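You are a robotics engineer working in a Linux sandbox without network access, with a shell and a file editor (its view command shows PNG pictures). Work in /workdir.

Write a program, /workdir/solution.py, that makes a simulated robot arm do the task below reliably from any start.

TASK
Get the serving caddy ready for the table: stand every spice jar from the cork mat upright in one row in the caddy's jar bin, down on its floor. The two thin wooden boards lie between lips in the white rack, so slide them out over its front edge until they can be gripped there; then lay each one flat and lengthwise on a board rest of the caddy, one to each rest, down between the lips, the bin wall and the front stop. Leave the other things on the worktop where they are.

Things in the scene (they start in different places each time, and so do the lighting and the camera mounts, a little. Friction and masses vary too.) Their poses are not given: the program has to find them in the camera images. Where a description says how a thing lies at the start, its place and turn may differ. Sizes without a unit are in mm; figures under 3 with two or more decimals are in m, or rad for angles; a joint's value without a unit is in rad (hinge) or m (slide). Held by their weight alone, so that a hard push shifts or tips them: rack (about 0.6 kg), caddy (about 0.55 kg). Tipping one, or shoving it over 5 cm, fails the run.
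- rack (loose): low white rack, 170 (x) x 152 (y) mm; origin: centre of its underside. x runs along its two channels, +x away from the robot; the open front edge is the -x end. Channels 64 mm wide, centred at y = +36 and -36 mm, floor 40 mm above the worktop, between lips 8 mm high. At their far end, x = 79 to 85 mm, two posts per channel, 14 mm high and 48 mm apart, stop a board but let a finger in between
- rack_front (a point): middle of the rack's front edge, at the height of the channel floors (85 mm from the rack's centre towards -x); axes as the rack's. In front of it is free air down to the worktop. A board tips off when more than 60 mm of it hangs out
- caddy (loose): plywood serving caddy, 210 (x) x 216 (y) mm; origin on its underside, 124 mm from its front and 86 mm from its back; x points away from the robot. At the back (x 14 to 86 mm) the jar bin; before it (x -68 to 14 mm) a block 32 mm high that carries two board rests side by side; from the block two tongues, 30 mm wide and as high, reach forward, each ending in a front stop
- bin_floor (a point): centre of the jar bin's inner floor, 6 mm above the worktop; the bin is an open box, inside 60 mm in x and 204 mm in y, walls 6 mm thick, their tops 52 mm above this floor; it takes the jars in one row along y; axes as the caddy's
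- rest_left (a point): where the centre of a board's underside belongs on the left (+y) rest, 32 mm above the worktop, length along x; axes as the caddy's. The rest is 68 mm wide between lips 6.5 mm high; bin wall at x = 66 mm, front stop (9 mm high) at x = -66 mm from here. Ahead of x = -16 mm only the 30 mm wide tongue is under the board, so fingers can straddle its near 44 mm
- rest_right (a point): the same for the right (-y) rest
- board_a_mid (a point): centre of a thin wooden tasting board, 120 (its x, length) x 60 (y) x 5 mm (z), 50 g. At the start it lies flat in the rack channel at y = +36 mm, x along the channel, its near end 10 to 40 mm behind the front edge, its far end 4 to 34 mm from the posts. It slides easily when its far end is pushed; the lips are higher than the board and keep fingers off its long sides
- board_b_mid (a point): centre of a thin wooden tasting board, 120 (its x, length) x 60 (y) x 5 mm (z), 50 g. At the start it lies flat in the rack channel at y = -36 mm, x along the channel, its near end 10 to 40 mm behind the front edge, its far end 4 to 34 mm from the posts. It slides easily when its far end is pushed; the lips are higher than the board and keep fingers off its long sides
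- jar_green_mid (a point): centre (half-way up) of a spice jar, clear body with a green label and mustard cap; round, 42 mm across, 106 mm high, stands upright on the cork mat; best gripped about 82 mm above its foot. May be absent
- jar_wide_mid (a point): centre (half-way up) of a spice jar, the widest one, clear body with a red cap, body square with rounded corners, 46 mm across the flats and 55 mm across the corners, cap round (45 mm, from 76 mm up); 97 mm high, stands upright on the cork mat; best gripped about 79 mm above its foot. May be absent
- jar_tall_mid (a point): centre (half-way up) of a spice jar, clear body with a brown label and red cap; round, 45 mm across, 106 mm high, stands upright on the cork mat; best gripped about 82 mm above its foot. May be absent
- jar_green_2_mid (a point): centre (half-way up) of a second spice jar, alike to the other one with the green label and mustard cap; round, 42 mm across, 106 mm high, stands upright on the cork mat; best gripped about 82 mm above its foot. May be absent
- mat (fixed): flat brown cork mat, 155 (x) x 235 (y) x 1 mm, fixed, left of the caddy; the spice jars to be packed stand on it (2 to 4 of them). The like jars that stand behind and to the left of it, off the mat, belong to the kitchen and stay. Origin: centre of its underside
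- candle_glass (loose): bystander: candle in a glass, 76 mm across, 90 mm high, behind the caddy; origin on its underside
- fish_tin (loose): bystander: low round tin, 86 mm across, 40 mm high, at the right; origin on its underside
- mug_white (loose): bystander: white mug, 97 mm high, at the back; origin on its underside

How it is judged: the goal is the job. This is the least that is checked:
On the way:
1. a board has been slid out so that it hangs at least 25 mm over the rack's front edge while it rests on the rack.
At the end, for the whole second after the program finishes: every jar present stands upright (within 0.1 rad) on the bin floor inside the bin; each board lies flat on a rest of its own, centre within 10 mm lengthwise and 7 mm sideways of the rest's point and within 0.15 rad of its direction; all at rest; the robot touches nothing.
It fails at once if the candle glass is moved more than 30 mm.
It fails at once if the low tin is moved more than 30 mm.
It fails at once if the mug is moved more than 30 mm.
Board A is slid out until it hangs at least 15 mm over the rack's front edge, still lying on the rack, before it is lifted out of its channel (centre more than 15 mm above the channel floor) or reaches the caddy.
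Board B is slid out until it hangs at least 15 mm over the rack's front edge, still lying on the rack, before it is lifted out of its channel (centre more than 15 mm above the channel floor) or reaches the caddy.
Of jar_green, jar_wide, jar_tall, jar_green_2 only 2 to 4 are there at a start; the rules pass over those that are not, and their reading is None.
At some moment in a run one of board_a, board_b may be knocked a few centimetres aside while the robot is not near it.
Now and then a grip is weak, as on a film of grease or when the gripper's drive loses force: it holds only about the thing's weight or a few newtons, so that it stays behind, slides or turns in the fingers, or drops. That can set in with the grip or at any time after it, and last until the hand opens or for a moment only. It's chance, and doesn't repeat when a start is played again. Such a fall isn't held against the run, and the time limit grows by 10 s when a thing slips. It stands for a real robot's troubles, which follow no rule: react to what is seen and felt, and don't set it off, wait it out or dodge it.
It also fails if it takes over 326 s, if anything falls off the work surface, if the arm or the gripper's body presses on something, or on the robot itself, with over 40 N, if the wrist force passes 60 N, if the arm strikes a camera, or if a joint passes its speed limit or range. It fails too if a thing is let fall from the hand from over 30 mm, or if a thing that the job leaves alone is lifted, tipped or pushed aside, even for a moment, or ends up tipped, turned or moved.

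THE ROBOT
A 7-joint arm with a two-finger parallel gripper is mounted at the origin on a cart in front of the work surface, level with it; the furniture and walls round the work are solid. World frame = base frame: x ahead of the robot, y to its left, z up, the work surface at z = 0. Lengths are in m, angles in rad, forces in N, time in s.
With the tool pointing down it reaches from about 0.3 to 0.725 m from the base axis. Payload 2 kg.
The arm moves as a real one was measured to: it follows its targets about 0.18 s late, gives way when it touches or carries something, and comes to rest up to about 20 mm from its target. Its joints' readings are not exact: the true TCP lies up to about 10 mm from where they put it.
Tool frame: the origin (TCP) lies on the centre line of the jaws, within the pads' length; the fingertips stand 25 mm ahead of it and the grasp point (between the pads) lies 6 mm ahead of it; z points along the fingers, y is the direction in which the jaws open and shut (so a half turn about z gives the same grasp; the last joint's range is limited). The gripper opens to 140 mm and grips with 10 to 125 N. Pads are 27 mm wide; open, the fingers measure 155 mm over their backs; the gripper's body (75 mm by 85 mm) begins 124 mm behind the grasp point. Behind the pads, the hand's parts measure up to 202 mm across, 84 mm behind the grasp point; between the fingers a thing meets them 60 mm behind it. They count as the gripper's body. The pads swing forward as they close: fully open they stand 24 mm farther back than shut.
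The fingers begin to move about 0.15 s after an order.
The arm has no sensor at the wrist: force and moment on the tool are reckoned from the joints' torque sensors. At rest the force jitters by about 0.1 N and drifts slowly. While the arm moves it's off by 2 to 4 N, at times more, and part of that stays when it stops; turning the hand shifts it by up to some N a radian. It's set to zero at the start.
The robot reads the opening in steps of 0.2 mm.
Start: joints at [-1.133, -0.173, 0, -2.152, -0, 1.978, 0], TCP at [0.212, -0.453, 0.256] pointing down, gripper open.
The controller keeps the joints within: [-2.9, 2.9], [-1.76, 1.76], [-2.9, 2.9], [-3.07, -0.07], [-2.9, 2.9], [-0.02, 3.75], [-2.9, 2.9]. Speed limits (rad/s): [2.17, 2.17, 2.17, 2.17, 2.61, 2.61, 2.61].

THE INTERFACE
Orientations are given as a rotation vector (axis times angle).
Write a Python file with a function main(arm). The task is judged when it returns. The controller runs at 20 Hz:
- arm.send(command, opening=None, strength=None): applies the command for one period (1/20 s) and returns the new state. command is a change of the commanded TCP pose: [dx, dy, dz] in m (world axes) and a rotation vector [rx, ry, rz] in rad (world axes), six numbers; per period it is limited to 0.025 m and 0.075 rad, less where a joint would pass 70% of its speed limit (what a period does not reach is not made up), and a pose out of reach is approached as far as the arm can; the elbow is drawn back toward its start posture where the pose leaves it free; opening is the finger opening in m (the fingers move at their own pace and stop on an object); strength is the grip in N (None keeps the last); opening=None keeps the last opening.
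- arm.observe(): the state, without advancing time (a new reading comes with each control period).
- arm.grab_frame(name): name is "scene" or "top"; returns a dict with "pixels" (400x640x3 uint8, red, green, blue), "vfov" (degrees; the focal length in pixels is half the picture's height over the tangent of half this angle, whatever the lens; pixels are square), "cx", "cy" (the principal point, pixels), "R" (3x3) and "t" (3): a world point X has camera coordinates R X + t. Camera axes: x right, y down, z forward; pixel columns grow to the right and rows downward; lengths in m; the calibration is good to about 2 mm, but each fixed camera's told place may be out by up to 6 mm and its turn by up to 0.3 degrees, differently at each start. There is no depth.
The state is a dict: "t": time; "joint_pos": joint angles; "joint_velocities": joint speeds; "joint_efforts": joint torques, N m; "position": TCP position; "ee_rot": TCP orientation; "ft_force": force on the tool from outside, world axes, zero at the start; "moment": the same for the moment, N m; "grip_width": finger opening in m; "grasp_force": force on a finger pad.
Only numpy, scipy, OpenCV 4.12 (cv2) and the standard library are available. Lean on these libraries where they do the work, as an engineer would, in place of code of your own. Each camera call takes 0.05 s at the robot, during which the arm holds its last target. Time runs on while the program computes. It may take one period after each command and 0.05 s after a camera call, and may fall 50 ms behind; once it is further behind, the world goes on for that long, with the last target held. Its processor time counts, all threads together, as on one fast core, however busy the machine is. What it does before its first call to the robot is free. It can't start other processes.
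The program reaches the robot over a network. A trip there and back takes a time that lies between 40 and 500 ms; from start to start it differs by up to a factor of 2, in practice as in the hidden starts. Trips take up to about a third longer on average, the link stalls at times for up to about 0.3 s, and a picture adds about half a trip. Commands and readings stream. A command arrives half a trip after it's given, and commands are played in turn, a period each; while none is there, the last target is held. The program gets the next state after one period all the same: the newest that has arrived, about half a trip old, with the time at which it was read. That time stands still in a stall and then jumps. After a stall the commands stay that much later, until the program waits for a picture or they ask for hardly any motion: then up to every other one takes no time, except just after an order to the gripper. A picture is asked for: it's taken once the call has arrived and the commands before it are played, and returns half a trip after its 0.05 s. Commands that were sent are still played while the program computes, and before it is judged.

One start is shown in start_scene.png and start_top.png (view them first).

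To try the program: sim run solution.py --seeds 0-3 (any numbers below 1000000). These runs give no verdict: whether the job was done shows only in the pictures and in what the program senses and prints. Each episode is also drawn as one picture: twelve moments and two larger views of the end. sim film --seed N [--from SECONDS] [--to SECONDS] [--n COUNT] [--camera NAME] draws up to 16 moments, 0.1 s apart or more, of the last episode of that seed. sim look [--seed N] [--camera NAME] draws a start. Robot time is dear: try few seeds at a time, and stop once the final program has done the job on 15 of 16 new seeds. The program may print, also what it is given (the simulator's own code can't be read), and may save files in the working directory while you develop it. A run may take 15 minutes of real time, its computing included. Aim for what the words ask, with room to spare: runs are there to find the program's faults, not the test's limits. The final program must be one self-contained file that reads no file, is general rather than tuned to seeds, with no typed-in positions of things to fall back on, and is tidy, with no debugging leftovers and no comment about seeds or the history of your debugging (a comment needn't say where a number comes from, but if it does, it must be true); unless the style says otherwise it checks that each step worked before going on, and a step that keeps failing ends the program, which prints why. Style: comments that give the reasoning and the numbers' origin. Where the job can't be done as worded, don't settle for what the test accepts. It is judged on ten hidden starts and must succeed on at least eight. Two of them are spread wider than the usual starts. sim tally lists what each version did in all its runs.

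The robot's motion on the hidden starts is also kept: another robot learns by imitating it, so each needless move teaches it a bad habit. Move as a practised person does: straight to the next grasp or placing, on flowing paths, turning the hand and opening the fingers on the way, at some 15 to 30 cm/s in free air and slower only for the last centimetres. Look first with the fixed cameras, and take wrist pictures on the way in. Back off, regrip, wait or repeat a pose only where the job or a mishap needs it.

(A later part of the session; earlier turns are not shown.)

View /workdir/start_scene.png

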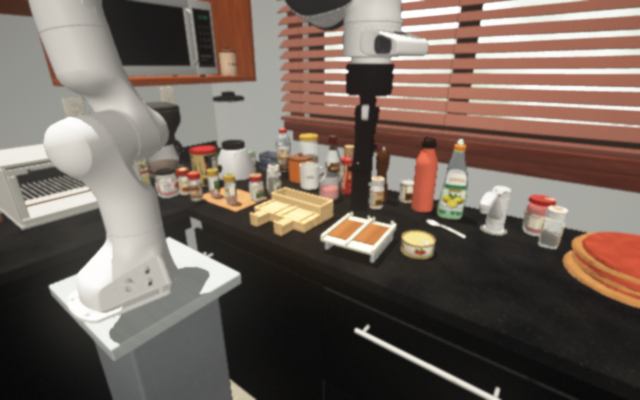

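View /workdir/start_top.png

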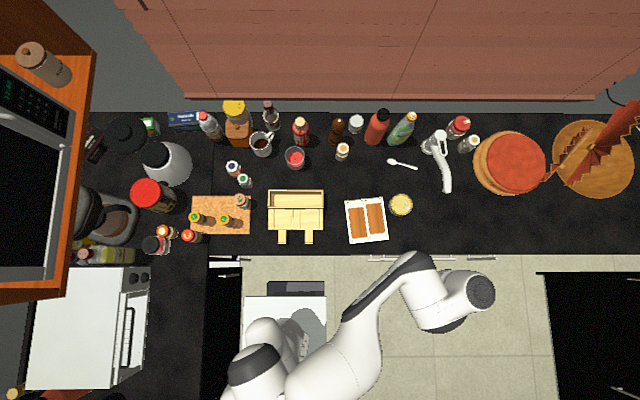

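```bash
cd /workdir; echo '{}' > fault.json; cat -n src.py | sed -n 1,520p
```

```bash
cd /workdir; cat -n src.py | sed -n '521,$p'; cat ed.py
```

```text
     1	"""Get the serving caddy ready: two boards from the rack onto the rests, the spice jars into the bin.
     2	
     3	Everything is measured in the top camera's pictures, and the arm is tied to that camera by looking
     4	at its own fingertip, so the camera's mounting error drops out. The boards go first because drawing
     5	one out gives that look for free. A board has only 4 mm to spare on each side of its rest, so the
     6	hand leans back and the camera sees the held board just before it is laid down.
     7	"""
     8	from dataclasses import dataclass, replace
     9	from functools import cached_property
    10	
    11	import cv2
    12	import numpy as np
    13	from scipy.ndimage import map_coordinates
    14	from scipy.optimize import least_squares
    15	from scipy.spatial.transform import Rotation
    16	
    17	cv2.setNumThreads(1)
    18	def log(*a): print(*[np.round(x,1).tolist() if isinstance(x,np.ndarray) else round(float(x),4) if isinstance(x,float) else np.round([x.x,x.y,x.yaw,x.z],3).tolist() if isinstance(x,Pose) else x for x in a]) #D
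    19	
    20	
    21	class Mishap(Exception):
    22	    """A step did not work; the job looks again and goes on from what it sees."""
    23	
    24	
    25	class GiveUp(Exception):
    26	    """The job cannot be finished."""
    27	
    28	
    29	# ------------------------------------------------------------------------------------ the things
    30	# Sizes are from the task description unless a comment says otherwise.
    31	# A box is (x0, x1, y0, y1, z0, z1) in its thing's own frame.
    32	REST_X, REST_Z = -0.052, 0.032
    33	REST_Y = 0.052          # not given: measured from the tongues in top pictures
    34	BIN_X, BIN_Z, BIN_HALF, BIN_TOP = 0.050, 0.006, 0.102, 0.058
    35	CADDY = [(0.014, 0.086, -0.108, 0.108, 0, BIN_TOP), (-0.068, 0.014, -0.108, 0.108, 0, REST_Z)] + [
    36	    (-0.124, x1, y - 0.015, y + 0.015, 0, top)      # the tongues and their front stops
    37	    for y in (REST_Y, -REST_Y) for x1, top in ((-0.068, REST_Z), (-0.118, REST_Z + 0.009))]
    38	RACK_FRONT, RACK_Z, RACK_LIP, CHANNEL_Y = -0.085, 0.040, 0.048, 0.036
    39	RACK = [(-0.085, 0.085, y0, y1, 0.034, top)         # the deck (its thickness is a guess), outer lips
    40	        for y0, y1, top in ((-0.076, 0.076, RACK_Z), (0.068, 0.076, RACK_LIP), (-0.076, -0.068, RACK_LIP))]
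    41	BOARD_L, BOARD_W, BOARD_T = 0.120, 0.060, 0.005
    42	BOARD = [(-BOARD_L / 2, BOARD_L / 2, -BOARD_W / 2, BOARD_W / 2, BOARD_T, BOARD_T)]
    43	MAT_Z = 0.001
    44	PAD, FINGER, TIP = 0.027, 0.0075, 0.025     # pad width, finger thickness, TCP to fingertip
    45	
    46	# Things are looked for wherever the arm can get at them: (x0, x1, y0, y1), and from the base axis.
    47	WORKSPACE, REACH = (0.28, 0.78, -0.60, 0.60), 0.74
    48	
    49	
    50	@dataclass(frozen=True)
    51	class JarKind:
    52	    name: str
    53	    width: float
    54	    height: float
    55	    grip: float         # height of the grasp point above the foot
    56	    most: int           # how many of them there can be
    57	    square: bool
    58	    # The rest is measured from top pictures.
    59	    cap: float          # radius of the cap
    60	    rim: tuple          # red and green share of the cap's rim
    61	    core: tuple         # the same for the cap's middle
    62	    limit: float        # colour mismatch about half-way between this cap and its nearest look-alike
    63	
    64	
    65	KINDS = (JarKind("wide", 0.046, 0.097, 0.079, 1, True, 0.0225, (0.435, 0.31), (0.325, 0.415), 0.10),
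    66	         JarKind("tall", 0.045, 0.106, 0.082, 1, False, 0.0215, (0.57, 0.255), (0.52, 0.29), 0.13),
    67	         JarKind("green", 0.042, 0.106, 0.082, 2, False, 0.0200, (0.505, 0.395), (0.245, 0.485), 0.15))
    68	
    69	
    70	@dataclass(eq=False)
    71	class Jar:
    72	    kind: JarKind
    73	    foot: np.ndarray
    74	    flats: float = 0.0  # the square jar's turn
    75	
    76	
    77	@dataclass(frozen=True)
    78	class Pose:
    79	    """Place and turn of a thing that lies level, with the height of its underside."""
    80	    x: float
    81	    y: float
    82	    yaw: float
    83	    z: float = 0.0
    84	
    85	    @property
    86	    def origin(self):
    87	        return np.array([self.x, self.y, self.z])
    88	
    89	    @property
    90	    def axes(self):
    91	        c, s = np.cos(self.yaw), np.sin(self.yaw)
    92	        return np.array([[c, s, 0], [-s, c, 0], [0, 0, 1]])
    93	
    94	    def turn(self, v):
    95	        return np.asarray(v) @ self.axes
    96	
    97	    def world(self, p):
    98	        return self.turn(p) + self.origin
    99	
   100	    def local(self, p):
   101	        return (np.asarray(p) - self.origin) @ self.axes.T
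   102	
   103	    def child(self, x, y, z):
   104	        """The pose of something at (x, y, z) in this frame and turned the same way."""
   105	        wx, wy, wz = self.world([x, y, z])
   106	        return Pose(wx, wy, self.yaw, wz)
   107	
   108	
   109	def wrap(angle, about=0.0, period=2 * np.pi):
   110	    return (angle - about + period / 2) % period - period / 2 + about
   111	
   112	
   113	def grid(xs, ys, z=0.0):
   114	    return np.array([(x, y, z) for x in xs for y in ys])
   115	
   116	
   117	def height_over(boxes, pose, points):
   118	    """Height of the tallest box under each point; 0 where there is none."""
   119	    x, y, _ = np.atleast_2d(pose.local(points)).T
   120	    return np.max([top * ((x0 < x) & (x < x1) & (y0 < y) & (y < y1))
   121	                   for x0, x1, y0, y1, _, top in boxes], axis=0)
   122	
   123	
   124	# ---------------------------------------------------------------------------------------- vision
   125	def ramp(v, zero, one):
   126	    return np.clip((v - zero) / (one - zero), 0, 1)
   127	
   128	
   129	# The colour tests use ratios, which stay the same in a shadow. Their limits lie between values
   130	# sampled from top pictures under varied light: (green + blue) / red is 0.9 to 1.1 on the boards
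   131	# and over 1.5 on the plywood; green / red is under 0.72 on the boards and over 0.9 on the plywood.
   132	def plywood(rgb):
   133	    r, g, b = cv2.split(rgb)
   134	    return ramp(r, 60, 100) * ramp(g / (r + 1), 0.80, 0.88) * ramp(b / (r + 1), 0.92, 0.84)
   135	
   136	
   137	def board_wood(rgb):
   138	    r, g, b = cv2.split(rgb)
   139	    return ramp(r, 50, 90) * ramp((g + b) / (r + 1), 1.5, 1.12) * ramp(g / (r + 1), 0.42, 0.52)
   140	
   141	
   142	def rack_colour(rgb):
   143	    """White, or board wood close to white."""
   144	    pale = ramp(rgb.min(-1), 70, 110) * ramp(rgb.min(-1) / (rgb.max(-1) + 1), 0.75, 0.85)
   145	    return np.maximum(pale, board_wood(rgb) * cv2.dilate(pale, np.ones((11, 11), np.uint8)))
   146	
   147	
   148	class View:
   149	    """One picture with its calibration, and balls (x, y, z, radius) that cover the arm in it."""
   150	
   151	    def __init__(self, frame, balls):
   152	        self.rgb, self.balls = np.asarray(frame["pixels"], np.float32), balls
   153	        f = self.rgb.shape[0] / 2 / np.tan(np.radians(frame["vfov"]) / 2)
   154	        rot, t = np.asarray(frame["R"]), np.asarray(frame["t"])
   155	        self.matrix = np.array([[f, 0, frame["cx"]], [0, f, frame["cy"]], [0, 0, 1]]) @ np.c_[rot, t]
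   156	        self.eye = -rot.T @ t
   157	
   158	    @cached_property
   159	    def bright(self):
   160	        """0 on the black worktop, 1 on the caddy and the rack."""
   161	        return ramp(self.rgb[..., 0], 50, 230)
   162	
   163	    @cached_property
   164	    def wood(self):
   165	        return board_wood(self.rgb)
   166	
   167	    @cached_property
   168	    def orange(self):
   169	        """About 1 on a board. Unlike a ratio it changes evenly across an edge, so it places edges best."""
   170	        return (self.rgb[..., 0] - self.rgb[..., 1]) / 70
   171	
   172	    def project(self, points):
   173	        h = np.asarray(points) @ self.matrix[:, :3].T + self.matrix[:, 3]
   174	        return h[..., :2] / h[..., 2:]
   175	
   176	    def onto(self, points, z):
   177	        """Where the lines of sight through the points meet the level plane at height z."""
   178	        rays = np.asarray(points) - self.eye
   179	        return self.eye + rays * (z - self.eye[2]) / rays[..., 2:]
   180	
   181	    def visible(self, points):
   182	        """Which of the points the arm does not hide."""
   183	        rays = np.atleast_2d(points) - self.eye
   184	        rays = rays / np.linalg.norm(rays, axis=1, keepdims=True)
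   185	        centres = self.balls[:, :3] - self.eye
   186	        return ((centres ** 2).sum(1) - (rays @ centres.T) ** 2 > self.balls[:, 3] ** 2).all(1)
   187	
   188	    def sample(self, image, points):
   189	        uv = self.project(points)
   190	        return map_coordinates(image, [uv[..., 1], uv[..., 0]], order=1, mode="nearest")
   191	
   192	    def plan(self, image, z, area, cell):
   193	        """An image redrawn on the level plane at height z: rows along x, columns along y."""
   194	        x0, x1, y0, y1 = area
   195	        to_world = np.array([[0, cell, x0], [cell, 0, y0], [0, 0, z], [0, 0, 1]])
   196	        size = (round((y1 - y0) / cell) + 1, round((x1 - x0) / cell) + 1)
   197	        return cv2.warpPerspective(image, self.matrix @ to_world, size,
   198	                                   flags=cv2.INTER_LINEAR | cv2.WARP_INVERSE_MAP)
   199	
   200	    def blank(self, image, points):
   201	        """Set to zero the part of an image that a convex thing with these corners covers."""
   202	        cv2.fillConvexPoly(image, cv2.convexHull(np.round(self.project(points)).astype(np.int32)), 0)
   203	
   204	
   205	def square_about(point, half):
   206	    return point[0] - half, point[0] + half, point[1] - half, point[1] + half
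   207	
   208	
   209	def draw_hull(mask, points, cell):
   210	    """Fill the convex hull of some points on a square plan whose middle is their origin."""
   211	    corners = np.round((points[:, 1::-1] / cell + len(mask) // 2) * 16).astype(np.int32)
   212	    cv2.fillConvexPoly(mask, cv2.convexHull(corners), 1, shift=4)
   213	
   214	
   215	def best_match(score, inside, band):
   216	    """Where the score is highest in one mask and lowest in another: contrast, (row, column)."""
   217	    fit = cv2.matchTemplate(score, inside / inside.sum() - band / band.sum(), cv2.TM_CCORR)
   218	    _, contrast, _, (col, row) = cv2.minMaxLoc(fit)
   219	    return contrast, np.array([row, col])
   220	
   221	
   222	def match_shape(score, boxes, cell, yaws):
   223	    """Rough pose of the boxes' footprint on a plan of the workspace, against a 12 mm band round it."""
   224	    half = int((np.hypot(*np.abs(boxes)[:, [[0, 1], [2, 3]]].max((0, 2))) + 0.012) / cell)
   225	    padded = cv2.copyMakeBorder(score, *[half] * 4, cv2.BORDER_CONSTANT)
   226	    fits = []
   227	    for yaw in yaws:
   228	        inside, grown = np.zeros((2, 2 * half + 1, 2 * half + 1), np.float32)
   229	        for mask, more in ((inside, 0), (grown, 0.012)):
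   230	            for x0, x1, y0, y1, *_ in boxes:
   231	                corners = grid((x0 - more, x1 + more), (y0 - more, y1 + more))
   232	                draw_hull(mask, Pose(0, 0, yaw).turn(corners), cell)
   233	        contrast, where = best_match(padded, inside, grown - inside)
   234	        fits.append((contrast, *(WORKSPACE[::2] + where * cell), yaw))
   235	    return Pose(*max(fits)[1:])
   236	
   237	
   238	def outline(view, boxes, pose):
   239	    """Points (own frame) and outward normals on those box edges that bound the thing's picture."""
   240	    points, normals = [], []
   241	    for x0, x1, y0, y1, z0, z1 in boxes:
   242	        ring = np.array([(x0, y0), (x1, y0), (x1, y1), (x0, y1)])
   243	        for a, b in zip(ring, np.roll(ring, -1, 0)):
   244	            length = np.linalg.norm(b - a)
   245	            along = (b - a) / length
   246	            s = np.arange(0.005, length - 0.004, 0.003)     # corners are blurred: keep off them
   247	            for z in {z0, z1}:
   248	                points.append(np.c_[a + s[:, None] * along, np.full(len(s), z)])
   249	                normals.append(np.tile((along[1], -along[0], 0), (len(s), 1)))
   250	    points, normals = np.vstack(points), np.vstack(normals)
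   251	    # Keep a point if the line of sight through a spot just outside it misses every box.
   252	    eye = pose.local(view.eye)
   253	    rays = points + 0.0005 * normals - eye
   254	    keep = np.ones(len(points), bool)
   255	    for box in np.reshape(boxes, (-1, 3, 2)):
   256	        t = (box[None] - eye[:, None]) / rays[:, :, None]
   257	        keep &= t.min(2).max(1) > t.max(2).min(1)
   258	    return points[keep], normals[keep]
   259	
   260	
   261	def find_edges(view, image, points, normals, reach):
   262	    """Distance along each normal to where the image falls most steeply, and whether it does."""
   263	    s = np.arange(-reach - 0.003, reach + 0.0031, 0.0005)
   264	    profile = view.sample(image, points[:, None] + s[:, None] * normals[:, None])
   265	    fall = profile[:, :-12] - profile[:, 12:]       # over 6 mm: between one and two pixels
   266	    peak, steepest = fall.argmax(1), fall.max(1)
   267	    weight = np.clip(fall - 0.7 * steepest[:, None], 0, None) + 1e-9
   268	    weight *= np.abs(np.arange(fall.shape[1]) - peak[:, None]) <= 8
   269	    found = (steepest > 0.22) & (peak > 0) & (peak < fall.shape[1] - 1)
   270	    return weight @ s[6:-6] / weight.sum(1), found
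   271	
   272	
   273	def robust_solve(matrix, gaps):
   274	    """Least squares that gives little weight to gaps which are more than about 1 mm out."""
   275	    fit = least_squares(lambda d: matrix @ d - gaps * 1e3, np.zeros(matrix.shape[1]),
   276	                        jac=lambda d: matrix, loss="soft_l1", xtol=1e-3, ftol=1e-4)
   277	    return fit.x / 1e3, fit.fun / 1e3
   278	
   279	
   280	def fit_outline(view, image, boxes, pose):
   281	    """Pull a pose onto the edges in an image. Returns it and the share of its outline that fits."""
   282	    points, normals = outline(view, boxes, pose)
   283	    in_view = view.visible(pose.world(points))
   284	    for reach in (0.012, 0.005, 0.004):
   285	        p, n = pose.world(points), pose.turn(normals)
   286	        # An edge counts only where the image is low beyond it, not where other things lie over it.
   287	        visible = in_view & (view.sample(image, p + (reach + 0.002) * n) < 0.55)
   288	        gaps, found = find_edges(view, image, p, n, reach)
   289	        found &= visible
   290	        if found.sum() < 12:
   291	            return pose, 0.0
   292	        spin = np.cross(p - pose.origin, n)[:, 2] / 0.1
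   293	        # The last three rows hold the pose still in any direction that the edges leave free.
   294	        (dx, dy, turn), left = robust_solve(np.vstack([np.c_[n[:, :2], spin][found], 0.1 * np.eye(3)]),
   295	                                            np.r_[gaps[found], 0, 0, 0])
   296	        pose = Pose(pose.x + dx, pose.y + dy, pose.yaw + turn / 0.1, pose.z)
   297	    return pose, (np.abs(left[:-3]) < 0.0025).sum() / max(visible.sum(), len(points) * 0.4)
   298	
   299	
   300	def find_fixture(view, boxes, colour):
   301	    """The caddy or the rack, anywhere in reach; both have their front roughly towards the robot."""
   302	    cell = 0.005
   303	    score = colour(view.plan(view.rgb, RACK_Z, WORKSPACE, cell))
   304	    for _ in range(2):
   305	        rough = match_shape(score, boxes, cell, np.arange(-0.6, 0.61, 0.1))
   306	        pose, share = fit_outline(view, view.bright, boxes, rough)
   307	        if share > 0.8:
   308	            return pose
   309	        # In a bright light the mat has nearly the caddy's colour and size: strike it out.
   310	        row, col = np.round((rough.origin[:2] - WORKSPACE[::2]) / cell).astype(int).tolist()
   311	        cv2.circle(score, (col, row), 16, 0, -1)
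   312	    raise GiveUp("the caddy or the rack cannot be made out")
   313	
   314	
   315	def fit_board(view, guess, image=None):
   316	    """The board near a guessed pose, or None if there is none."""
   317	    board, share = fit_outline(view, view.orange if image is None else image, BOARD, guess)
   318	    face = board.world(grid(np.linspace(-0.05, 0.05, 11), (-0.02, 0, 0.02), BOARD_T))
   319	    face = face[view.visible(face)]
   320	    return board if share > 0.55 and len(face) and view.sample(view.wood, face).mean() > 0.55 else None
   321	
   322	
   323	def board_in_channel(view, rack, side):
   324	    """The board in one of the rack's channels, found by its far end, which the hand never hides."""
   325	    xs = np.arange(RACK_FRONT, 0.085, 0.001)
   326	    lanes = rack.world(grid(xs, side * CHANNEL_Y + np.linspace(-0.02, 0.02, 5), RACK_Z + BOARD_T))
   327	    wooden = np.median(view.sample(view.wood, lanes).reshape(len(xs), -1), axis=1) > 0.5
   328	    solid = np.flatnonzero(np.convolve(wooden, np.ones(8))[:len(xs)] == 8)
   329	    return rack.child(xs[solid[-1]] - BOARD_L / 2, side * CHANNEL_Y, RACK_Z) if len(solid) else None
   330	
   331	
   332	def find_fingertip(view, tcp, rotation):
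   333	    """How far (x, y) the shut fingers, black against a board, are from where the arm puts them."""
   334	    cell, half, search = 0.001, 30, 22
   335	    tip = tcp + rotation.apply([PAD / 2, 0, TIP])
   336	    corners = tcp + rotation.apply([(x, y, z) for x in (-PAD / 2, PAD / 2)
   337	                                    for y in (-FINGER, FINGER) for z in (TIP - 0.04, TIP)])
   338	    inside = np.zeros((2 * half + 1,) * 2, np.float32)
   339	    draw_hull(inside, view.onto(corners, tip[2]) - tip, cell)
   340	    band = cv2.dilate(inside, np.ones((13, 13), np.uint8)) - inside
   341	    # Only the foremost 12 mm count: behind them the knuckles widen the outline.
   342	    ahead = rotation.apply([1, 0, 0])[:2]
   343	    cells = np.mgrid[-half:half + 1, -half:half + 1]
   344	    front = np.float32(np.tensordot(ahead / np.linalg.norm(ahead), cells, 1) > -12)
   345	    red = view.plan(view.rgb, tip[2], square_about(tip, (half + search) * cell), cell)[..., 0]
   346	    contrast, where = best_match(ramp(red - np.percentile(red, 5), 110, 10), inside * front, band * front)
   347	    log('   tip contrast', contrast) #D
   348	    return (where - search) * cell if contrast > 0.5 else None
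   349	
   350	
   351	def find_jars(view, area, foot):
   352	    """The job's standing jars, told from the kitchen's own by the two colours of their caps."""
   353	    cell = 0.003
   354	    radius = np.hypot(*np.mgrid[-10:11, -10:11]) * cell
   355	    zones = [np.float32((a <= radius) & (radius < b)) for a, b in ((0, 0.0095), (0.0135, 0.019), (0.025, 0.031))]
   356	    core, rim, around = [zone / zone.sum() for zone in zones]
   357	    jars = []
   358	    for kind in KINDS:
   359	        plan = view.plan(view.rgb, foot + kind.height, area, cell)
   360	        tint = (plan[..., :2] + 4) / (plan.sum(-1, keepdims=True) + 12)
   361	        unlike = np.abs(tint - np.float32(kind.rim)).sum(-1)
   362	        middle = cv2.filter2D(tint, -1, core)
   363	        cost = cv2.filter2D(unlike, -1, rim) + np.abs(middle - np.float32(kind.core)).sum(-1)
   364	        # These caps have a mark that is greener than their rim, and they end at that rim: this
   365	        # rules out the candle's wax and other plain red things.
   366	        cost += 0.1 * ramp(middle[..., 1] - cv2.filter2D(tint[..., 1], -1, rim), 0.025, 0.005)
   367	        cost += 0.1 * ramp(cv2.filter2D(unlike, -1, around), 0.06, 0.02)
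   368	        xs, ys = np.indices(cost.shape) * cell + np.reshape(area[::2], (2, 1, 1))
   369	        cost[np.hypot(xs, ys) > REACH] = 1
   370	        for _ in range(kind.most):
   371	            mismatch, _, (col, row), _ = cv2.minMaxLoc(cost)
   372	            if mismatch > kind.limit:
   373	                break
   374	            cv2.circle(cost, (col, row), 10, 1.0, -1)
   375	            cap = fit_cap(view, cv2.filter2D(plan, -1, rim)[row, col],
   376	                          np.array([xs[row, col], ys[row, col], foot + kind.height]), kind.cap)
   377	            if cap is not None:
   378	                jars.append(Jar(kind, cap - [0, 0, kind.height], flats(view, cap) if kind.square else 0))
   379	    return jars
   380	
   381	
   382	def fit_cap(view, colour, centre, radius):
   383	    """Centre of a cap, from the circle along which its rim colour ends; None if it is no circle."""
   384	    likeness = ramp(cv2.sqrt(cv2.transform((view.rgb - colour) ** 2, np.ones((1, 3)))), 110, 20)
   385	    angle = np.linspace(0, 2 * np.pi, 40, endpoint=False)
   386	    normals = np.c_[np.cos(angle), np.sin(angle), 0 * angle]
   387	    for reach in (0.006, 0.004):
   388	        gaps, found = find_edges(view, likeness, centre + radius * normals, normals, reach)
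   389	        if found.sum() < 16:
   390	            return None
   391	        shift, _ = robust_solve(np.c_[normals[found, :2], np.ones(found.sum())], gaps[found])
   392	        centre = centre + [*shift[:2], 0]
   393	    return centre
   394	
   395	
   396	def flats(view, cap):
   397	    """Direction of the square jar's flats, from the green mark on its cap.
   398	
   399	    Its clear body hardly shows, but the mark turns with it: in close-ups of top pictures the flats
   400	    lie 0.33 rad clockwise of the direction of the mark's fourth moment.
   401	    """
   402	    disc = grid(*[np.linspace(-0.016, 0.016, 33)] * 2)
   403	    disc = disc[np.linalg.norm(disc, axis=1) < 0.016]
   404	    green = ramp(view.sample(view.rgb[..., 0] - view.rgb[..., 1], cap + disc), 50, -40) + 1e-9
   405	    spots = disc @ [1, 1j, 0]
   406	    return np.angle(green @ (spots - np.average(spots, weights=green)) ** 4) / 4 - 0.33
   407	
   408	
   409	# ---------------------------------------------------------------------------------------- motion
   410	PERIOD = 0.05
   411	FAST, BRISK, SLOW = 0.28, 0.14, 0.045       # m/s: free air, near things, the last centimetres
   412	ACCELERATION = 0.8
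   413	STRENGTH = 40           # N: keeps a board level although it is held by one end
   414	# A hand pose is (x, y, z, yaw, lean): the TCP, the turn about the vertical, and how far the hand
   415	# leans back about its jaw axis. These weights turn a change of pose into a path length.
   416	METRIC = np.array([1, 1, 1, 0.22, 0.35])
   417	
   418	# The arm's links (a Franka's; modified Denavit-Hartenberg a, d and sine of the twist). They
   419	# reproduce the reported TCP from the reported joints.
   420	LINKS = ((0, 0.333, 0), (0, 0, -1), (0, 0.316, 1), (0.0825, 0, 1), (-0.0825, 0.384, -1),
   421	         (0, 0, 1), (0.088, 0, 1))
   422	TO_FLANGE, TO_TCP = 0.107, 0.326
   423	# The controller drops whatever passes 70 % of a joint's speed limit; 52 % leaves it room for the elbow.
   424	JOINT_STEP = 0.52 * np.array([2.17] * 4 + [2.61] * 3) * PERIOD
   425	# The arm acts like springs in its joints and at its flange that work against dry friction in the
   426	# joints. The numbers are a least-squares fit to logged moves in free air.
   427	JOINT_SPRING = np.diag([118.0, 88, 147, 74, 103, 74, 29])
   428	FLANGE_SPRING = np.diag([744.0] * 3 + [37] * 3)
   429	FRICTION = np.array([1.9, 2.2, 1.9, 1.7, 2.3, 1.9, 0.85])
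   430	
   431	
   432	def link_frames(joints):
   433	    frame, frames = np.eye(4), []
   434	    for (a, d, sa), q in zip(LINKS, joints):
   435	        c, s, ca = np.cos(q), np.sin(q), 1 - abs(sa)
   436	        frame = frame @ [[c, -s, 0, a], [s * ca, c * ca, -sa, -sa * d], [s * sa, c * sa, ca, ca * d],
   437	                         [0, 0, 0, 1]]
   438	        frames.append(frame)
   439	    return np.array(frames)
   440	
   441	
   442	def jacobians(joints):
   443	    """The Jacobians of the TCP and of the flange."""
   444	    frames = link_frames(joints)
   445	    axes, origins = frames[:, :3, 2], frames[:, :3, 3]
   446	    return [np.c_[np.cross(axes, origins[-1] + reach * axes[-1] - origins), axes].T
   447	            for reach in (TO_TCP, TO_FLANGE)]
   448	
   449	
   450	def arm_balls(joints, opening):
   451	    """Balls (x, y, z, radius) that cover the forearm and the hand, sized from top pictures."""
   452	    frames = link_frames(joints)
   453	    elbow, wrist = frames[3, :3, 3], frames[5, :3, 3]
   454	    bulge = wrist - 0.085 * frames[5, :3, 2]
   455	    forearm = [(*p, 0.062) for end in (wrist, bulge) for p in np.linspace(elbow, end, 8)]
   456	    hand = [(0, 0, z, 0.052) for z in np.arange(-0.06, 0.2, 0.04)] + [(0.045, 0.045, 0.08, 0.038)]
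   457	    for side in (-1, 1):
   458	        hand += [(0, side * (0.03 + opening / 4), z, 0.035) for z in (0.21, 0.245, 0.28)]
   459	        hand += [(0, side * (opening / 2 + 0.004), z, 0.02) for z in (0.31, 0.335)]
   460	    return np.array(forearm + [(*(frames[6] @ (x, y, z, 1))[:3], r) for x, y, z, r in hand])
   461	
   462	
   463	def attitude(yaw, lean):
   464	    return Rotation.from_euler("xyz", [np.pi, -lean, yaw])
   465	
   466	
   467	def twist(goal, start):
   468	    """Shift and rotation vector from one hand pose to another."""
   469	    return np.r_[goal[:3] - start[:3], (attitude(*goal[3:]) * attitude(*start[3:]).inv()).as_rotvec()]
   470	
   471	
   472	def hand_pose(point, yaw, lean, spot):
   473	    """The hand pose that puts a spot of the tool frame on a point."""
   474	    return np.r_[point - attitude(yaw, lean).apply(spot), yaw, lean]
   475	
   476	
   477	def moved(pose, shift):
   478	    return pose + np.r_[shift, 0, 0]
   479	
   480	
   481	def raised(pose, dz):
   482	    return moved(pose, (0, 0, dz))
   483	
   484	
   485	def at_height(pose, z):
   486	    return raised(pose, z - pose[2])
   487	
   488	
   489	def lean_limit(point, yaw):
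   490	    """The most that the hand can lean back at a point without folding the elbow up.
   491	
   492	    Joint 4's limit keeps the wrist 0.20 m from the shoulder; 0.235 m leaves a margin.
   493	    """
   494	    for lean in np.arange(0.6, 0, -0.025):
   495	        axis = attitude(yaw, lean).apply([0, 0, 1])
   496	        v = point - TO_TCP * axis - [0, 0, LINKS[0][1]]
   497	        if np.hypot(np.linalg.norm(np.cross(v, axis)) - LINKS[6][0], v @ axis) > 0.235:
   498	            return lean
   499	    return 0.0
   500	
   501	
   502	def plan_path(start, legs):
   503	    """Poses, their distance along the path and their speed, for legs (pose, speed, corner radius)."""
   504	    poses, speeds = [start], [legs[0][1]]
   505	    for i, (goal, speed, radius) in enumerate(legs):
   506	        here, stop, arc = poses[-1], goal, []
   507	        if radius and i + 1 < len(legs):
   508	            back, on = here - goal, legs[i + 1][0] - goal
   509	            lengths = np.linalg.norm([back * METRIC, on * METRIC], axis=1) + 1e-9
   510	            stop = goal + back * min(radius / lengths[0], 1)
   511	            leave = goal + on * min(radius / lengths[1], 0.6)
   512	            u = np.linspace(0, 1, 21)[1:, None]
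   513	            arc = list((1 - u) ** 2 * stop + 2 * u * (1 - u) * goal + u ** 2 * leave)
   514	        part = list(np.linspace(here, stop, int(np.linalg.norm((stop - here) * METRIC) / 0.002) + 2)[1:]) + arc
   515	        poses += part
   516	        speeds += [speed] * len(part)
   517	    poses, speeds = np.array(poses), np.array(speeds)
   518	    keep = np.r_[True, np.linalg.norm(np.diff(poses, axis=0) * METRIC, axis=1) > 1e-7]
   519	    poses, speeds = poses[keep], speeds[keep]
   520	    steps = np.diff(poses, axis=0) * METRIC
```

```text
   521	    ds = np.linalg.norm(steps, axis=1)
   522	    # Slow down for bends, and brake in time for whatever comes next.
   523	    bend = 2 * np.linalg.norm(np.diff(steps / ds[:, None], axis=0), axis=1) / (ds[1:] + ds[:-1])
   524	    speeds[1:-1] = np.minimum(speeds[1:-1], np.sqrt(1.5 * ACCELERATION / (bend + 1e-6)))
   525	    speeds[-1] = 0.02
   526	    for i in reversed(range(len(ds))):
   527	        speeds[i] = min(speeds[i], np.sqrt(speeds[i + 1] ** 2 + 2 * ACCELERATION * ds[i]))
   528	    return poses, np.r_[0, np.cumsum(ds)], speeds
   529	
   530	
   531	class Hand:
   532	    """Streams smooth paths to the arm and makes up for its friction and sag.
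   533	
   534	    Poses handed in and out are where the top camera would see them; 'ref' is in the arm's own terms.
   535	    """
   536	    # The reading trails the reference by about 0.3 s: 0.18 s of arm and a trip over the network.
   537	    LAGS = np.array([0.2, 0.25, 0.25, 0.3, 0.35, 0.4])
   538	    GAIN = 1.5          # 1/s: well under 1 / lag, so the trim does not swing
   539	
   540	    def __init__(self, arm):
   541	        self.arm, self.state = arm, arm.observe()
   542	        self.shift = np.zeros(3)        # camera minus arm, as far as it differs from start to start
   543	        self.sent = (np.array(self.state["position"]), self.rotation)
   544	        self.ref = np.r_[self.sent[0], self.rotation.as_euler("xyz")[2], 0.0]
   545	        self.times, self.refs = [self.state["t"] - 1], [self.ref]
   546	        self.trim, self.trimming, self.correction = np.zeros(6), np.ones(6), np.zeros(6)
   547	        self.rubbing, self.pace = np.zeros(7), np.zeros(6)
   548	        self.forces, self.squeezes = [0.0], [0.0]
   549	        self.order, self.order_height = {}, 0.0
   550	        self.held = None                # width of the thing being carried
   551	
   552	    def offset(self, point):
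   553	        """Camera minus arm. In every practice start the fingertip was seen about 10 mm nearer the
   554	        base, and felt about 5 mm lower, than the joints put it."""
   555	        return self.shift + np.r_[-0.010 * point[:2] / np.linalg.norm(point[:2]), -0.005]
   556	
   557	    @property
   558	    def rotation(self):
   559	        return Rotation.from_rotvec(self.state["ee_rot"])
   560	
   561	    @property
   562	    def position(self):
   563	        return self.state["position"] + self.offset(self.state["position"])
   564	
   565	    @property
   566	    def pose(self):
   567	        _, pitch, yaw = self.rotation.as_euler("xyz")
   568	        return np.r_[self.position, wrap(yaw, self.ref[3]), -pitch]
   569	
   570	    @property
   571	    def target(self):
   572	        return moved(self.ref, self.offset(self.ref))
   573	
   574	    @property
   575	    def speed(self):
   576	        return np.linalg.norm(jacobians(self.state["joint_pos"])[0][:3] @ self.state["joint_velocities"])
   577	
   578	    @property
   579	    def width(self):
   580	        return self.state["grip_width"]
   581	
   582	    @property
   583	    def weak(self):
   584	        """Whether the grip has lost much of its force; a sound one stays within a few N of its order."""
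   585	        return max(self.squeezes[-2:]) < 0.6 * STRENGTH
   586	
   587	    def spot(self, spot):
   588	        return self.position + self.rotation.apply(spot)
   589	
   590	    def look(self):
   591	        frame = self.arm.grab_frame("top")
   592	        self.state = self.arm.observe()
   593	        balls = arm_balls(self.state["joint_pos"], self.width)
   594	        return View(frame, balls + np.r_[self.offset(self.ref), 0])
   595	
   596	    def lead(self, tcp, inverse, flange):
   597	        """How far the command must run ahead of the reference to overcome friction and inertia."""
   598	        motion = twist(self.ref, self.refs[-1])
   599	        elbow = (np.eye(7) - inverse @ tcp) @ self.state["joint_velocities"] * PERIOD
   600	        # Within a few mrad each joint's friction swings over to oppose the way it is asked to turn.
   601	        wanted = inverse @ (motion + 2 * self.correction) + elbow
   602	        self.rubbing = np.clip(self.rubbing + np.clip(wanted / 0.002, -0.7, 0.7), -1, 1)
   603	        lead = tcp @ np.linalg.solve(JOINT_SPRING + flange.T @ FLANGE_SPRING @ flange, FRICTION * self.rubbing)
   604	        # Mass over stiffness is about 0.008 s^2; without this the arm overshoots at each stop.
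   605	        change = 0.6 * (motion - self.pace)
   606	        self.pace += change
   607	        lead[:3] += 0.008 * np.clip(change[:3] / PERIOD ** 2, -1, 1)
   608	        return lead
   609	
   610	    def step(self):
   611	        """Send the reference for one period. Returns the share of the step that the joints allowed."""
   612	        tcp, flange = jacobians(self.state["joint_pos"])
   613	        inverse = np.linalg.pinv(tcp)
   614	        lead = self.trim + self.lead(tcp, inverse, flange)
   615	        turned = Rotation.from_rotvec(lead[3:]) * attitude(*self.ref[3:])
   616	        command = np.r_[self.ref[:3] + lead[:3] - self.sent[0], (turned * self.sent[1].inv()).as_rotvec()]
   617	        share = 1 / max(1, np.linalg.norm(command[:3]) / 0.022, np.linalg.norm(command[3:]) / 0.07,
   618	                        np.abs(inverse @ command / JOINT_STEP).max())
   619	        command *= share
   620	        self.sent = (self.sent[0] + command[:3], Rotation.from_rotvec(command[3:]) * self.sent[1])
   621	        before = self.state["t"]
   622	        self.times.append(max(self.times[-1] + PERIOD, before))
   623	        self.refs.append(self.ref)
   624	        order = {}
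   625	        if self.position[2] > self.order_height:
   626	            order, self.order = self.order, {}
   627	        self.state = self.arm.send(command, **order)
   628	        if self.state["t"] > before:    # in a stall of the link the same reading comes again
   629	            self.forces.append(self.state["ft_force"][2])
   630	            self.squeezes.append(self.state["grasp_force"])
   631	            self.adjust_trim()
   632	        if self.held and self.width < self.held - 0.006:
   633	            self.held = None
   634	            raise Mishap("the thing slipped from the fingers")
   635	        return share
   636	
   637	    def expected(self, t):
   638	        index = np.searchsorted(self.times, t - self.LAGS + PERIOD / 2, "right") - 1
   639	        return np.mean([self.refs[max(i, 0)] for i in index], axis=0)
   640	
   641	    def adjust_trim(self):
   642	        """Integrate what is left between the arm and where it should be by now."""
   643	        now, soon = self.expected(self.state["t"]), self.expected(self.state["t"] + 0.1)
   644	        scale = np.array([1, 1, 1, 0.25, 0.25, 0.25])       # turns count at about the hand's length
   645	        error = scale * np.r_[now[:3] - self.state["position"],
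   646	                              (attitude(*now[3:]) * self.rotation.inv()).as_rotvec()]
   647	        speed = scale * twist(soon, now) / 0.1
   648	        # The lag varies, so an error along the path means little, and so does any error at speed.
   649	        error -= speed * (error @ speed) / (speed @ speed + 0.012 ** 2)
   650	        gain = self.GAIN / (1 + (speed @ speed) / 0.06 ** 2)
   651	        self.correction = gain * PERIOD * np.clip(error, -0.01, 0.01) * self.trimming / scale
   652	        self.trim = np.clip(self.trim + self.correction, -0.04 / scale, 0.04 / scale)
   653	
   654	    def move(self, *legs, until=None):
   655	        """Flow through the legs (pose, speed, corner radius). True if until() cut the move short."""
   656	        poses, along, speeds = plan_path(self.ref, [(moved(p, -self.offset(p)), v, r) for p, v, r in legs])
   657	        s = speed = 0.0
   658	        while s < along[-1]:
   659	            speed = min(speed + ACCELERATION * PERIOD, np.interp(s + speed * PERIOD / 2, along, speeds))
   660	            s += speed * PERIOD
   661	            self.ref = np.array([np.interp(s, along, column) for column in poses.T])
   662	            speed *= max(self.step(), 0.75)
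   663	            if until and until():
   664	                return True
   665	        return False
   666	
   667	    def wait(self, done, limit):
   668	        """Hold the reference until done(), or for 'limit' seconds at most."""
   669	        for _ in range(round(limit / PERIOD)):
   670	            if done():
   671	                return True
   672	            self.step()
   673	        return done()
   674	
   675	    def arrive(self, sideways, height, speed=1.0):
   676	        """Let the arm catch up with the reference to within these distances and this speed."""
   677	        def there(slack=0.0):
   678	            error = self.pose - self.target
   679	            return (np.hypot(*error[:2]) < sideways + slack and abs(error[2]) < height + slack
   680	                    and np.abs(error[3:]).max() < 0.01 + 4 * (sideways + slack) and self.speed < speed + slack * 5)
   681	        if not self.wait(there, 1.5) and not self.wait(lambda: there(0.004), 1.5):
   682	            raise Mishap("the arm is held back from its target")
   683	
   684	    def lower(self, *legs):
   685	        """Go down along the legs until something bears the hand. True if something did."""
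   686	        start = len(self.forces) - 1
   687	
   688	        def level():
   689	            # The reading drifts, so it is compared with what it was a little earlier in this descent.
   690	            earlier = self.forces[start:][-20:]
   691	            return np.median(earlier[:max(2, len(earlier) // 2)])
   692	
   693	        def bears(base):
   694	            return np.mean(self.forces[-2:]) - base > 2.5
   695	
   696	        def over():
   697	            return bears(level()) or self.position[2] < self.target[2] + 0.004
   698	
   699	        self.trimming[2] = 0
   700	        try:
   701	            while self.move(*legs, until=lambda: bears(level())) or (self.wait(over, 0.7) and bears(level())):
   702	                # A real touch keeps bearing; a jolt of the reading is gone in 0.15 s.
   703	                base = level()
   704	                if not self.wait(lambda: not bears(base), 0.15):
   705	                    return True
   706	                legs = [leg for leg in legs if leg[0][2] < self.target[2] - 0.001] or legs[-1:]
   707	            return False
   708	        finally:
   709	            self.trimming[2] = 1
   710	
   711	    def relax(self):
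   712	        """Take the reference back up to where the hand is, so that it stops pressing."""
   713	        self.ref = at_height(self.ref, max(self.ref[2], self.state["position"][2]))
   714	        self.refs[-12:] = [at_height(ref, self.ref[2]) for ref in self.refs[-12:]]
   715	
   716	    def fingers(self, opening, above=-1.0):
   717	        """Order the fingers with the next command, or as soon as the TCP is above a height."""
   718	        self.order, self.order_height = {"opening": opening, "strength": STRENGTH}, above
   719	
   720	    def grip(self, width, meanwhile=None):
   721	        """Shut the fingers on a thing of about this width; meanwhile() runs while they close."""
   722	        opening, widths = self.width, []
   723	
   724	        def stopped():
   725	            widths.append((self.state["t"], self.width))
   726	            steady = [t for t, w in widths if abs(w - self.width) < 0.0005]
   727	            return self.state["t"] - steady[0] > 0.07 and self.width < opening - 0.004
   728	
   729	        self.trimming[:] = 0
   730	        self.fingers(0.0)
   731	        self.step()
   732	        if meanwhile:
   733	            meanwhile()
   734	        self.wait(stopped, 1.5)
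   735	        self.trimming[:] = 1
   736	        log(f"[{self.state['t']:.1f}]", 'gripped', self.width, self.state['grasp_force'], (self.pose - self.target) * 1e3) #D
   737	        # The pads give about 2 mm; the square jar is up to 9 mm wider across its corners.
   738	        if not -0.007 < self.width - width < 0.009:
   739	            self.release(opening)
   740	            raise Mishap("the fingers did not close on the thing")
   741	        self.held = self.width
   742	
   743	    def release(self, opening):
   744	        self.held, shut = None, self.width
   745	        self.relax()
   746	        self.fingers(opening)
   747	        if not self.wait(lambda: self.width > min(shut + 0.003, opening - 0.002), 1.5):
   748	            raise Mishap("the fingers do not open")
   749	
   750	
   751	# --------------------------------------------------------------------------------------- the job
   752	OVERHANG = 0.045        # room for a pad beside the board, and 15 mm short of tipping it
   753	HOLD = 0.017            # pads' middle from the board's end: well within the 44 mm that can be straddled
   754	BOARD_SPOT, JAR_SPOT = (0, 0, 0.007), (0, 0, 0.006)     # where things are held, in the tool frame
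   755	HEEL = (-PAD / 2, 0, TIP)                               # lowest corner of the leaning fingertip
   756	JAR_OPENING = 0.072     # 13 mm to spare on each side of the widest jar
   757	OVER_JARS = 0.130       # clears the jars, even in the bin, and the mug and candle, by 18 mm or more
   758	TRIES = 6               # extra steps in a run before the job is given up
   759	
   760	
   761	class Job:
   762	    def __init__(self, arm):
   763	        self.hand = Hand(arm)
   764	        self.first = self.view = self.hand.look()
   765	        self.caddy = find_fixture(self.view, CADDY, plywood)
   766	        self.rack = find_fixture(self.view, RACK, rack_colour)
   767	        self.calibrated = False         # whether the fingertip has been seen
   768	        self.boards = []                # poses of the boards that are not in the hand
   769	        self.jars, self.row = [], []    # jars still to be packed; jars in the bin
   770	        # How far jars end up from where they are put. In practice the first was 2 to 3 mm too far
   771	        # from the base; each jar seen in the bin improves on that.
   772	        self.bin_error = np.array([0.002, 0, 0])
   773	        self.last_jar = None            # where the last one was meant to go
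   774	        self.sure = True                # whether the pictures agree with all of the above
   775	        self.survey()
   776	        self.kinds = [jar.kind for jar in self.jars + self.row]
   777	        if len(self.kinds) < 2:
   778	            raise GiveUp("fewer than two spice jars can be seen")
   779	
   780	    def log(self, *a): log(f"[{self.hand.state['t']:.1f}]", *a) #D
   781	    # ---- what is where
   782	    def survey(self):
   783	        """Find everything afresh in the latest picture, which the arm must be clear of."""
   784	        view = self.view
   785	        self.follow_fixtures(view)
   786	        self.boards = self.find_boards(view)
   787	        self.jars = [self.grounded(view, jar) for jar in find_jars(view, WORKSPACE, MAT_Z)]
< truncated lines 268-520 >
...):
  1041	            # The tips are on what the board lies on; they swing 6 mm forward as they close.
  1042	            hand.relax()
  1043	            hand.move((raised(hand.target, 0.004), SLOW, 0))
  1044	        hand.grip(BOARD_W)
  1045	        x, _, z = board.local(hand.spot(BOARD_SPOT))
  1046	        return hand.pose[4], Pose(-x, 0, 0, -z)
  1047	
  1048	    def lay_board(self, rest_index, lean, in_hand, known_height):
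  1049	        """Carry the held board over a rest, see how it sits there, and lay it down."""
  1050	        hand = self.hand
  1051	
  1052	        def place():
  1053	            # Pressing it down tips the leaning hand forward: in practice by about 3 mm at the board.
  1054	            rest = self.rests[rest_index].child(-0.003, 0, 0)
  1055	            yaw = rest.yaw - in_hand.yaw
  1056	            return hand_pose(rest.origin - Pose(0, 0, yaw).turn(in_hand.origin), yaw, lean, BOARD_SPOT)
  1057	
  1058	        def hover():
  1059	            # Above the lips and the stop, and a little short, so that the far end is clear of the bin wall.
  1060	            return moved(place(), self.caddy.turn([-0.005, 0, 0.020 if known_height else 0.032]))
  1061	
  1062	        if np.linalg.norm(hand.target[:2] - hover()[:2]) < 0.03:
  1063	            hand.move((at_height(hand.target, hover()[2]), BRISK, 0.005), (hover(), BRISK, 0))
  1064	        else:
  1065	            self.carry(self.travel(hover(), self.clear_height(hover())))
  1066	        for again in (False, True):
  1067	            hand.arrive(0.006, 0.006, speed=0.02)
  1068	            view = self.look()
  1069	            x, y, z = hand.spot(BOARD_SPOT)
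  1070	            frame = Pose(x, y, hand.pose[3], z)
  1071	            guess = frame.child(*in_hand.origin)
  1072	            seen = fit_board(view, guess)
  1073	            if seen:
  1074	                # Only half the board shows, so its turn is not wholly believed; what counts is the
  1075	                # place of the part that goes between the lips, centred 22 mm beyond the board's middle.
  1076	                skew = 0.75 * (seen.yaw - frame.yaw)
  1077	                x, y, z = frame.local(seen.world([0.022, 0, 0]))
  1078	                in_hand = Pose(x - 0.022, y - 0.022 * skew, skew, z)
  1079	            self.log('hover', (hand.pose - hand.target) * 1e3, 'miss', seen and guess.local(seen.world([0.022,0,0])) * 1e3-[22,0,0], seen and seen.yaw - guess.yaw) #D
  1080	            hand.move((raised(place(), 0.014), 0.06, 0))
  1081	            hand.arrive(0.002, 0.02)
  1082	            self.log('gate', (hand.pose - hand.target) * 1e3) #D
  1083	            touched = None #D
  1084	            hand.lower((raised(place(), -0.001 if known_height else -0.015), SLOW, 0))
  1085	            self.log('down', touched, (hand.pose - place()) * 1e3) #D
  1086	            # A lip stops it 6.5 mm early. A board that has sagged in the fingers does that too, and
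  1087	            # drops flat when let go, so one more try is enough.
  1088	            if again or not (seen and known_height and hand.pose[2] - place()[2] > 0.0045):
  1089	                break
  1090	            hand.relax()
  1091	            hand.move((hover(), 0.08, 0))
  1092	        hand.release(0.082)
  1093	        self.boards.append(self.rests[rest_index])
  1094	
  1095	    def move_board(self, board, rest_index):
  1096	        self.boards.remove(board)
  1097	        if self.on_rack(board) and self.overhang(board) < 0.038:
  1098	            board = self.slide_out(board)
  1099	        known_height = bool(self.in_channel(board))
  1100	        self.lay_board(rest_index, *self.pick_board(board, self.rests[rest_index]), known_height)
  1101	
  1102	    def rest_blocked(self, rest):
  1103	        """Whether a jar on the worktop stands where the knuckles (154 mm across) go at this rest."""
  1104	        spots = [rest.local(jar.foot) for jar in self.jars]
  1105	        return any(np.hypot(max(abs(x + 0.065) - 0.03, 0), max(abs(y) - 0.077, 0)) < 0.035 for x, y, _ in spots)
  1106	
  1107	    # ---- jars
  1108	    @cached_property
  1109	    def clutter(self):
  1110	        """Pixels of the first picture that show neither worktop, mat, caddy nor a jar of the job."""
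  1111	        view = self.first
  1112	        r, g, b = cv2.split(view.rgb)
  1113	        wooden = (g > 0.68 * r) & (g < 1.03 * r) & (b > 0.35 * r) & (b < 0.85 * r)
  1114	        image = np.float32((view.rgb.max(-1) > 85) & ~wooden)
  1115	        for jar in self.jars + self.row:
  1116	            view.blank(image, np.vstack([jar.foot + grid(*[(-0.03, 0.03)] * 2, z) for z in (0, jar.kind.height)]))
  1117	        return image
  1118	
  1119	    def jar_yaw(self, jar):
  1120	        """The cost and the turn of the hand that grips a jar with most room and least turning."""
  1121	        square = self.caddy.yaw + np.pi / 2     # jaws across the bin; this way joint 7 is in mid-range
  1122	        if jar.kind.square:
  1123	            # Gripped on its flats it has 7 mm to spare on each side in the bin, on its corners 2.5.
  1124	            turns = [wrap(jar.flats - square + k * np.pi / 2, period=np.pi) for k in (0, 1)]
  1125	        else:
  1126	            turns = np.linspace(-np.pi / 2, np.pi / 2, 13)
  1127	        sides = np.array([-1, 1])[:, None]
  1128	        fingers = grid((-PAD / 2, 0, PAD / 2), (sides * (JAR_OPENING / 2 + np.array([0, 0.012]))).ravel(), 0.08)
  1129	        # The knuckles begin 70 mm up the fingers and reach 35 mm further out (from scene pictures).
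  1130	        knuckles = grid((-0.028, 0, 0.028), (sides * np.array([0.03, 0.055, 0.08])).ravel(), 0.15)
  1131	
  1132	        def cost(turn):
  1133	            frame = Pose(*jar.foot[:2], square + turn, jar.foot[2])
  1134	            tips = frame.world(fingers)
  1135	            room = min([np.linalg.norm(tips[:, :2] - j.foot[:2], axis=1).min() - j.kind.width * 0.6
  1136	                        for j in self.jars + self.row if j is not jar], default=1)
  1137	            return (0.1 * abs(turn) + 100 * max(0.008 - room, 0) + 2 * self.first.sample(self.clutter, tips).mean()
  1138	                    + self.first.sample(self.clutter, frame.world(knuckles)).mean())
  1139	
  1140	        return min((cost(turn), square + turn) for turn in turns)
  1141	
  1142	    def free_floor(self, pose):
  1143	        """Whether a jar can be stood on the worktop below a hand pose, with room for the fingers."""
  1144	        around = grid(*[np.linspace(-0.05, 0.05, 7)] * 2) + [*pose[:2], 0]
  1145	        return not (self.support(around) or self.first.sample(self.clutter, around).max() > 0.5
  1146	                    or any(np.linalg.norm(jar.foot[:2] - pose[:2]) < 0.085 for jar in self.jars))
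  1147	
  1148	    def slot(self, jar):
  1149	        """Where along the bin a jar goes, and how far to the left of that it is lowered in.
  1150	
  1151	        The row is filled from the right, so that no jar is carried over another, and gaps are kept
  1152	        small enough to leave the last jar a double share of the room.
  1153	        """
  1154	        edge = max([self.along_bin(j) + j.kind.width / 2 for j in self.row], default=-BIN_HALF)
  1155	        spare = BIN_HALF - edge - jar.kind.width - sum(j.kind.width for j in self.jars)
  1156	        gap = spare / (len(self.jars) + (3 if self.jars and spare < 0.04 else 2))
  1157	        return edge + gap + jar.kind.width / 2, max(0.010 - gap, 0) if self.jars else 0
  1158	
  1159	    def move_jar(self):
  1160	        hand = self.hand
  1161	        # Nearest the caddy first, unless it is hemmed in; a jar that is in the bin's way goes before all.
  1162	        jar = min(self.jars, key=lambda j: self.jar_yaw(j)[0] + self.along_bin(j) - 9 * self.in_bin(j))
  1163	        kind, yaw = jar.kind, self.jar_yaw(jar)[1]
  1164	        self.jars.remove(jar)
  1165	        grasp = hand_pose(jar.foot + [0, 0, kind.grip], yaw, 0, JAR_SPOT)
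  1166	        above = raised(grasp, kind.height - kind.grip + 0.03)       # fingertips 11 mm over the cap
  1167	        hand.fingers(JAR_OPENING, above=OVER_JARS + 0.01)
  1168	        hand.move(*self.travel(above, max(OVER_JARS + 0.035, above[2] + 0.02)))
  1169	        hand.arrive(0.006, 0.035)
  1170	        hand.move((grasp, BRISK, 0))
  1171	        hand.arrive(0.004, 0.009)
  1172	        self.log(kind.name, 'at grasp', (hand.pose - hand.target) * 1e3, 'yaw', yaw - self.caddy.yaw - np.pi/2) #D
  1173	        hand.grip(kind.width, meanwhile=self.look)
  1174	        foot = hand.rotation.inv().apply(jar.foot - hand.position) * [1, 0, 1]      # the jaws centre it
  1175	        y, sidestep = self.slot(jar)
  1176	        goal = self.caddy.world([BIN_X, y, BIN_Z])
  1177	        place = hand_pose(goal - self.bin_error, self.caddy.yaw + np.pi / 2, hand.pose[4], foot)
  1178	        entry = moved(place, self.caddy.turn([0, sidestep, 0]))
  1179	        rim = BIN_TOP - BIN_Z
  1180	        # Beside a neighbour it must be in line before it sinks below that jar's cap.
  1181	        gate = raised(entry, 0.116 if self.row and self.along_bin(self.row[-1]) > y - 0.062 else rim + 0.012)
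  1182	        self.carry(self.travel(gate, place[2] + OVER_JARS), self.free_floor)
  1183	        hand.arrive(0.004, 0.04)
  1184	        self.log('gate', (hand.pose - hand.target) * 1e3, hand.width) #D
  1185	        for last in (False, True):
  1186	            touched = hand.lower((raised(entry, rim - 0.012), BRISK, 0.01), (raised(place, 0.01), 0.11, 0),
  1187	                                 (raised(place, -0.002), SLOW, 0))
  1188	            self.log('down', touched, (hand.pose - place) * 1e3, 'y', y, sidestep) #D
  1189	            # A jar that has slid in the fingers meets the floor early, but by less than the rim's height.
  1190	            if not touched or hand.pose[2] - place[2] < rim - 0.008:
  1191	                break
  1192	            if last:
  1193	                raise Mishap("the jar does not go into the bin")
  1194	            # It stands on the rim or on its neighbour. The hand has given way towards the free side.
  1195	            hand.relax()
  1196	            give = np.clip((hand.pose - entry)[:2] * 2, -0.005, 0.005)
  1197	            entry = moved(entry, np.r_[give, 0])
  1198	            hand.move((at_height(entry, hand.target[2] + 0.012), 0.08, 0))
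  1199	            hand.arrive(0.002, 0.01)
  1200	        hand.release(kind.width + 0.018)
  1201	        self.row.append(replace(jar, foot=goal))
  1202	        self.last_jar = goal
  1203	
  1204	    # ---- the whole job
  1205	    def free_rests(self):
  1206	        return [i for i, rest in enumerate(self.rests) if not any(self.laid(b, rest) for b in self.boards)]
  1207	
  1208	    def next_step(self):
  1209	        """Move one thing to where it belongs: a board if the way is free, else a jar."""
  1210	        astray = [b for b in self.boards if not any(self.laid(b, rest) for rest in self.rests)]
  1211	        if astray:
  1212	            # A board that is in the way goes first: one that is loose, then one that sticks out.
  1213	            board = max(astray, key=lambda b: (not self.in_channel(b), self.overhang(b) > 0, b.y))
  1214	            nearby = [i for i in self.free_rests() if np.linalg.norm(self.rests[i].origin - board.origin) < 0.05]
  1215	            usable = [i for i in nearby or self.free_rests() if not self.rest_blocked(self.rests[i])]
  1216	            if usable and (self.calibrated or self.on_rack(board)):
  1217	                self.move_board(board, usable[0])
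  1218	                return
  1219	        if not (self.jars and self.calibrated):
  1220	            raise GiveUp("the boards lie so that the job cannot go on")
  1221	        self.move_jar()
  1222	
  1223	    def stand_back(self, park):
  1224	        """Rise, move to a place (x, y) out of the camera's way and take a picture."""
  1225	        hand = self.hand
  1226	        goal = np.r_[park, 0.2, np.clip(hand.target[3], -0.5, 1.8), 0]
  1227	        hand.move(*self.travel(goal, goal[2]))
  1228	        hand.wait(lambda: np.linalg.norm(hand.position - goal[:3]) < 0.03, 1.0)
  1229	        self.view = hand.look()
  1230	
  1231	    def empty_hand(self):
  1232	        """After a mishap, set down whatever is still between the fingers."""
  1233	        hand = self.hand
  1234	        hand.held, hand.order = None, {}
  1235	        hand.relax()
  1236	        opening = hand.width
  1237	        hand.wait(lambda: hand.width < 0.002, 0.4)
  1238	        if 0.002 < hand.width <= opening + 0.001 and hand.state["grasp_force"] > 3:
  1239	            hand.lower((at_height(hand.target, TIP), 0.06, 0))
  1240	            hand.release(hand.width + 0.025)
  1241	
  1242	    def run(self):
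  1243	        troubles, steps = [], 0
  1244	        while self.jars or self.free_rests():
  1245	            try:
  1246	                self.next_step()
  1247	                if not self.sure:
  1248	                    raise Mishap("things are not where they were left")
  1249	                if not (self.jars or self.free_rests()):
  1250	                    self.stand_back(self.caddy.world([-0.06, 0.26, 0])[:2])
  1251	                    self.survey()
  1252	            except Mishap as mishap:
  1253	                print(f"{self.hand.state['t']:.1f} s: {mishap}")
  1254	                troubles.append(str(mishap))
  1255	                self.empty_hand()
  1256	                self.stand_back((0.24, np.copysign(0.22, self.hand.position[1] + 0.1)))
  1257	                self.survey()
  1258	            steps += 1
  1259	            if steps > len(self.kinds) + 2 + TRIES:
  1260	                raise GiveUp("steps keep failing: " + ("; ".join(troubles) or "things do not stay in place"))
  1261	        if len(self.row) < len(self.kinds):
  1262	            raise GiveUp("a jar is missing from the bin and cannot be seen standing")
  1263	
  1264	    def report(self):
  1265	        boards = [rest.local(b.origin)[:2] for rest in self.rests for b in self.boards if self.laid(b, rest)]
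  1266	        jars = [self.caddy.local(jar.foot)[:2] - [BIN_X, 0] for jar in self.row]
  1267	        print("Done. Boards from their rests' points (mm):", np.round(np.array(boards) * 1e3, 1).tolist(),
  1268	              "Jars from the bin's middle (mm):", np.round(np.array(jars) * 1e3).tolist())
  1269	
  1270	
  1271	def main(arm):
  1272	    try:
  1273	        job = Job(arm)
  1274	        job.run()
  1275	        job.report()
  1276	    except GiveUp as reason:
  1277	        print("Stopped:", reason)
class Ed:
    def __enter__(s): s.s=open('src.py').read(); return s
    def __call__(s,a,b):
        assert s.s.count(a)==1,(s.s.count(a),a)
        s.s=s.s.replace(a,b)
    def span(s,a,b,c):
        i=s.s.index(a);j=s.s.index(b,i);s.s=s.s[:i]+c+s.s[j:]
    def __exit__(s,t,*a):
        if t is None: open('src.py','w').write(s.s)
```

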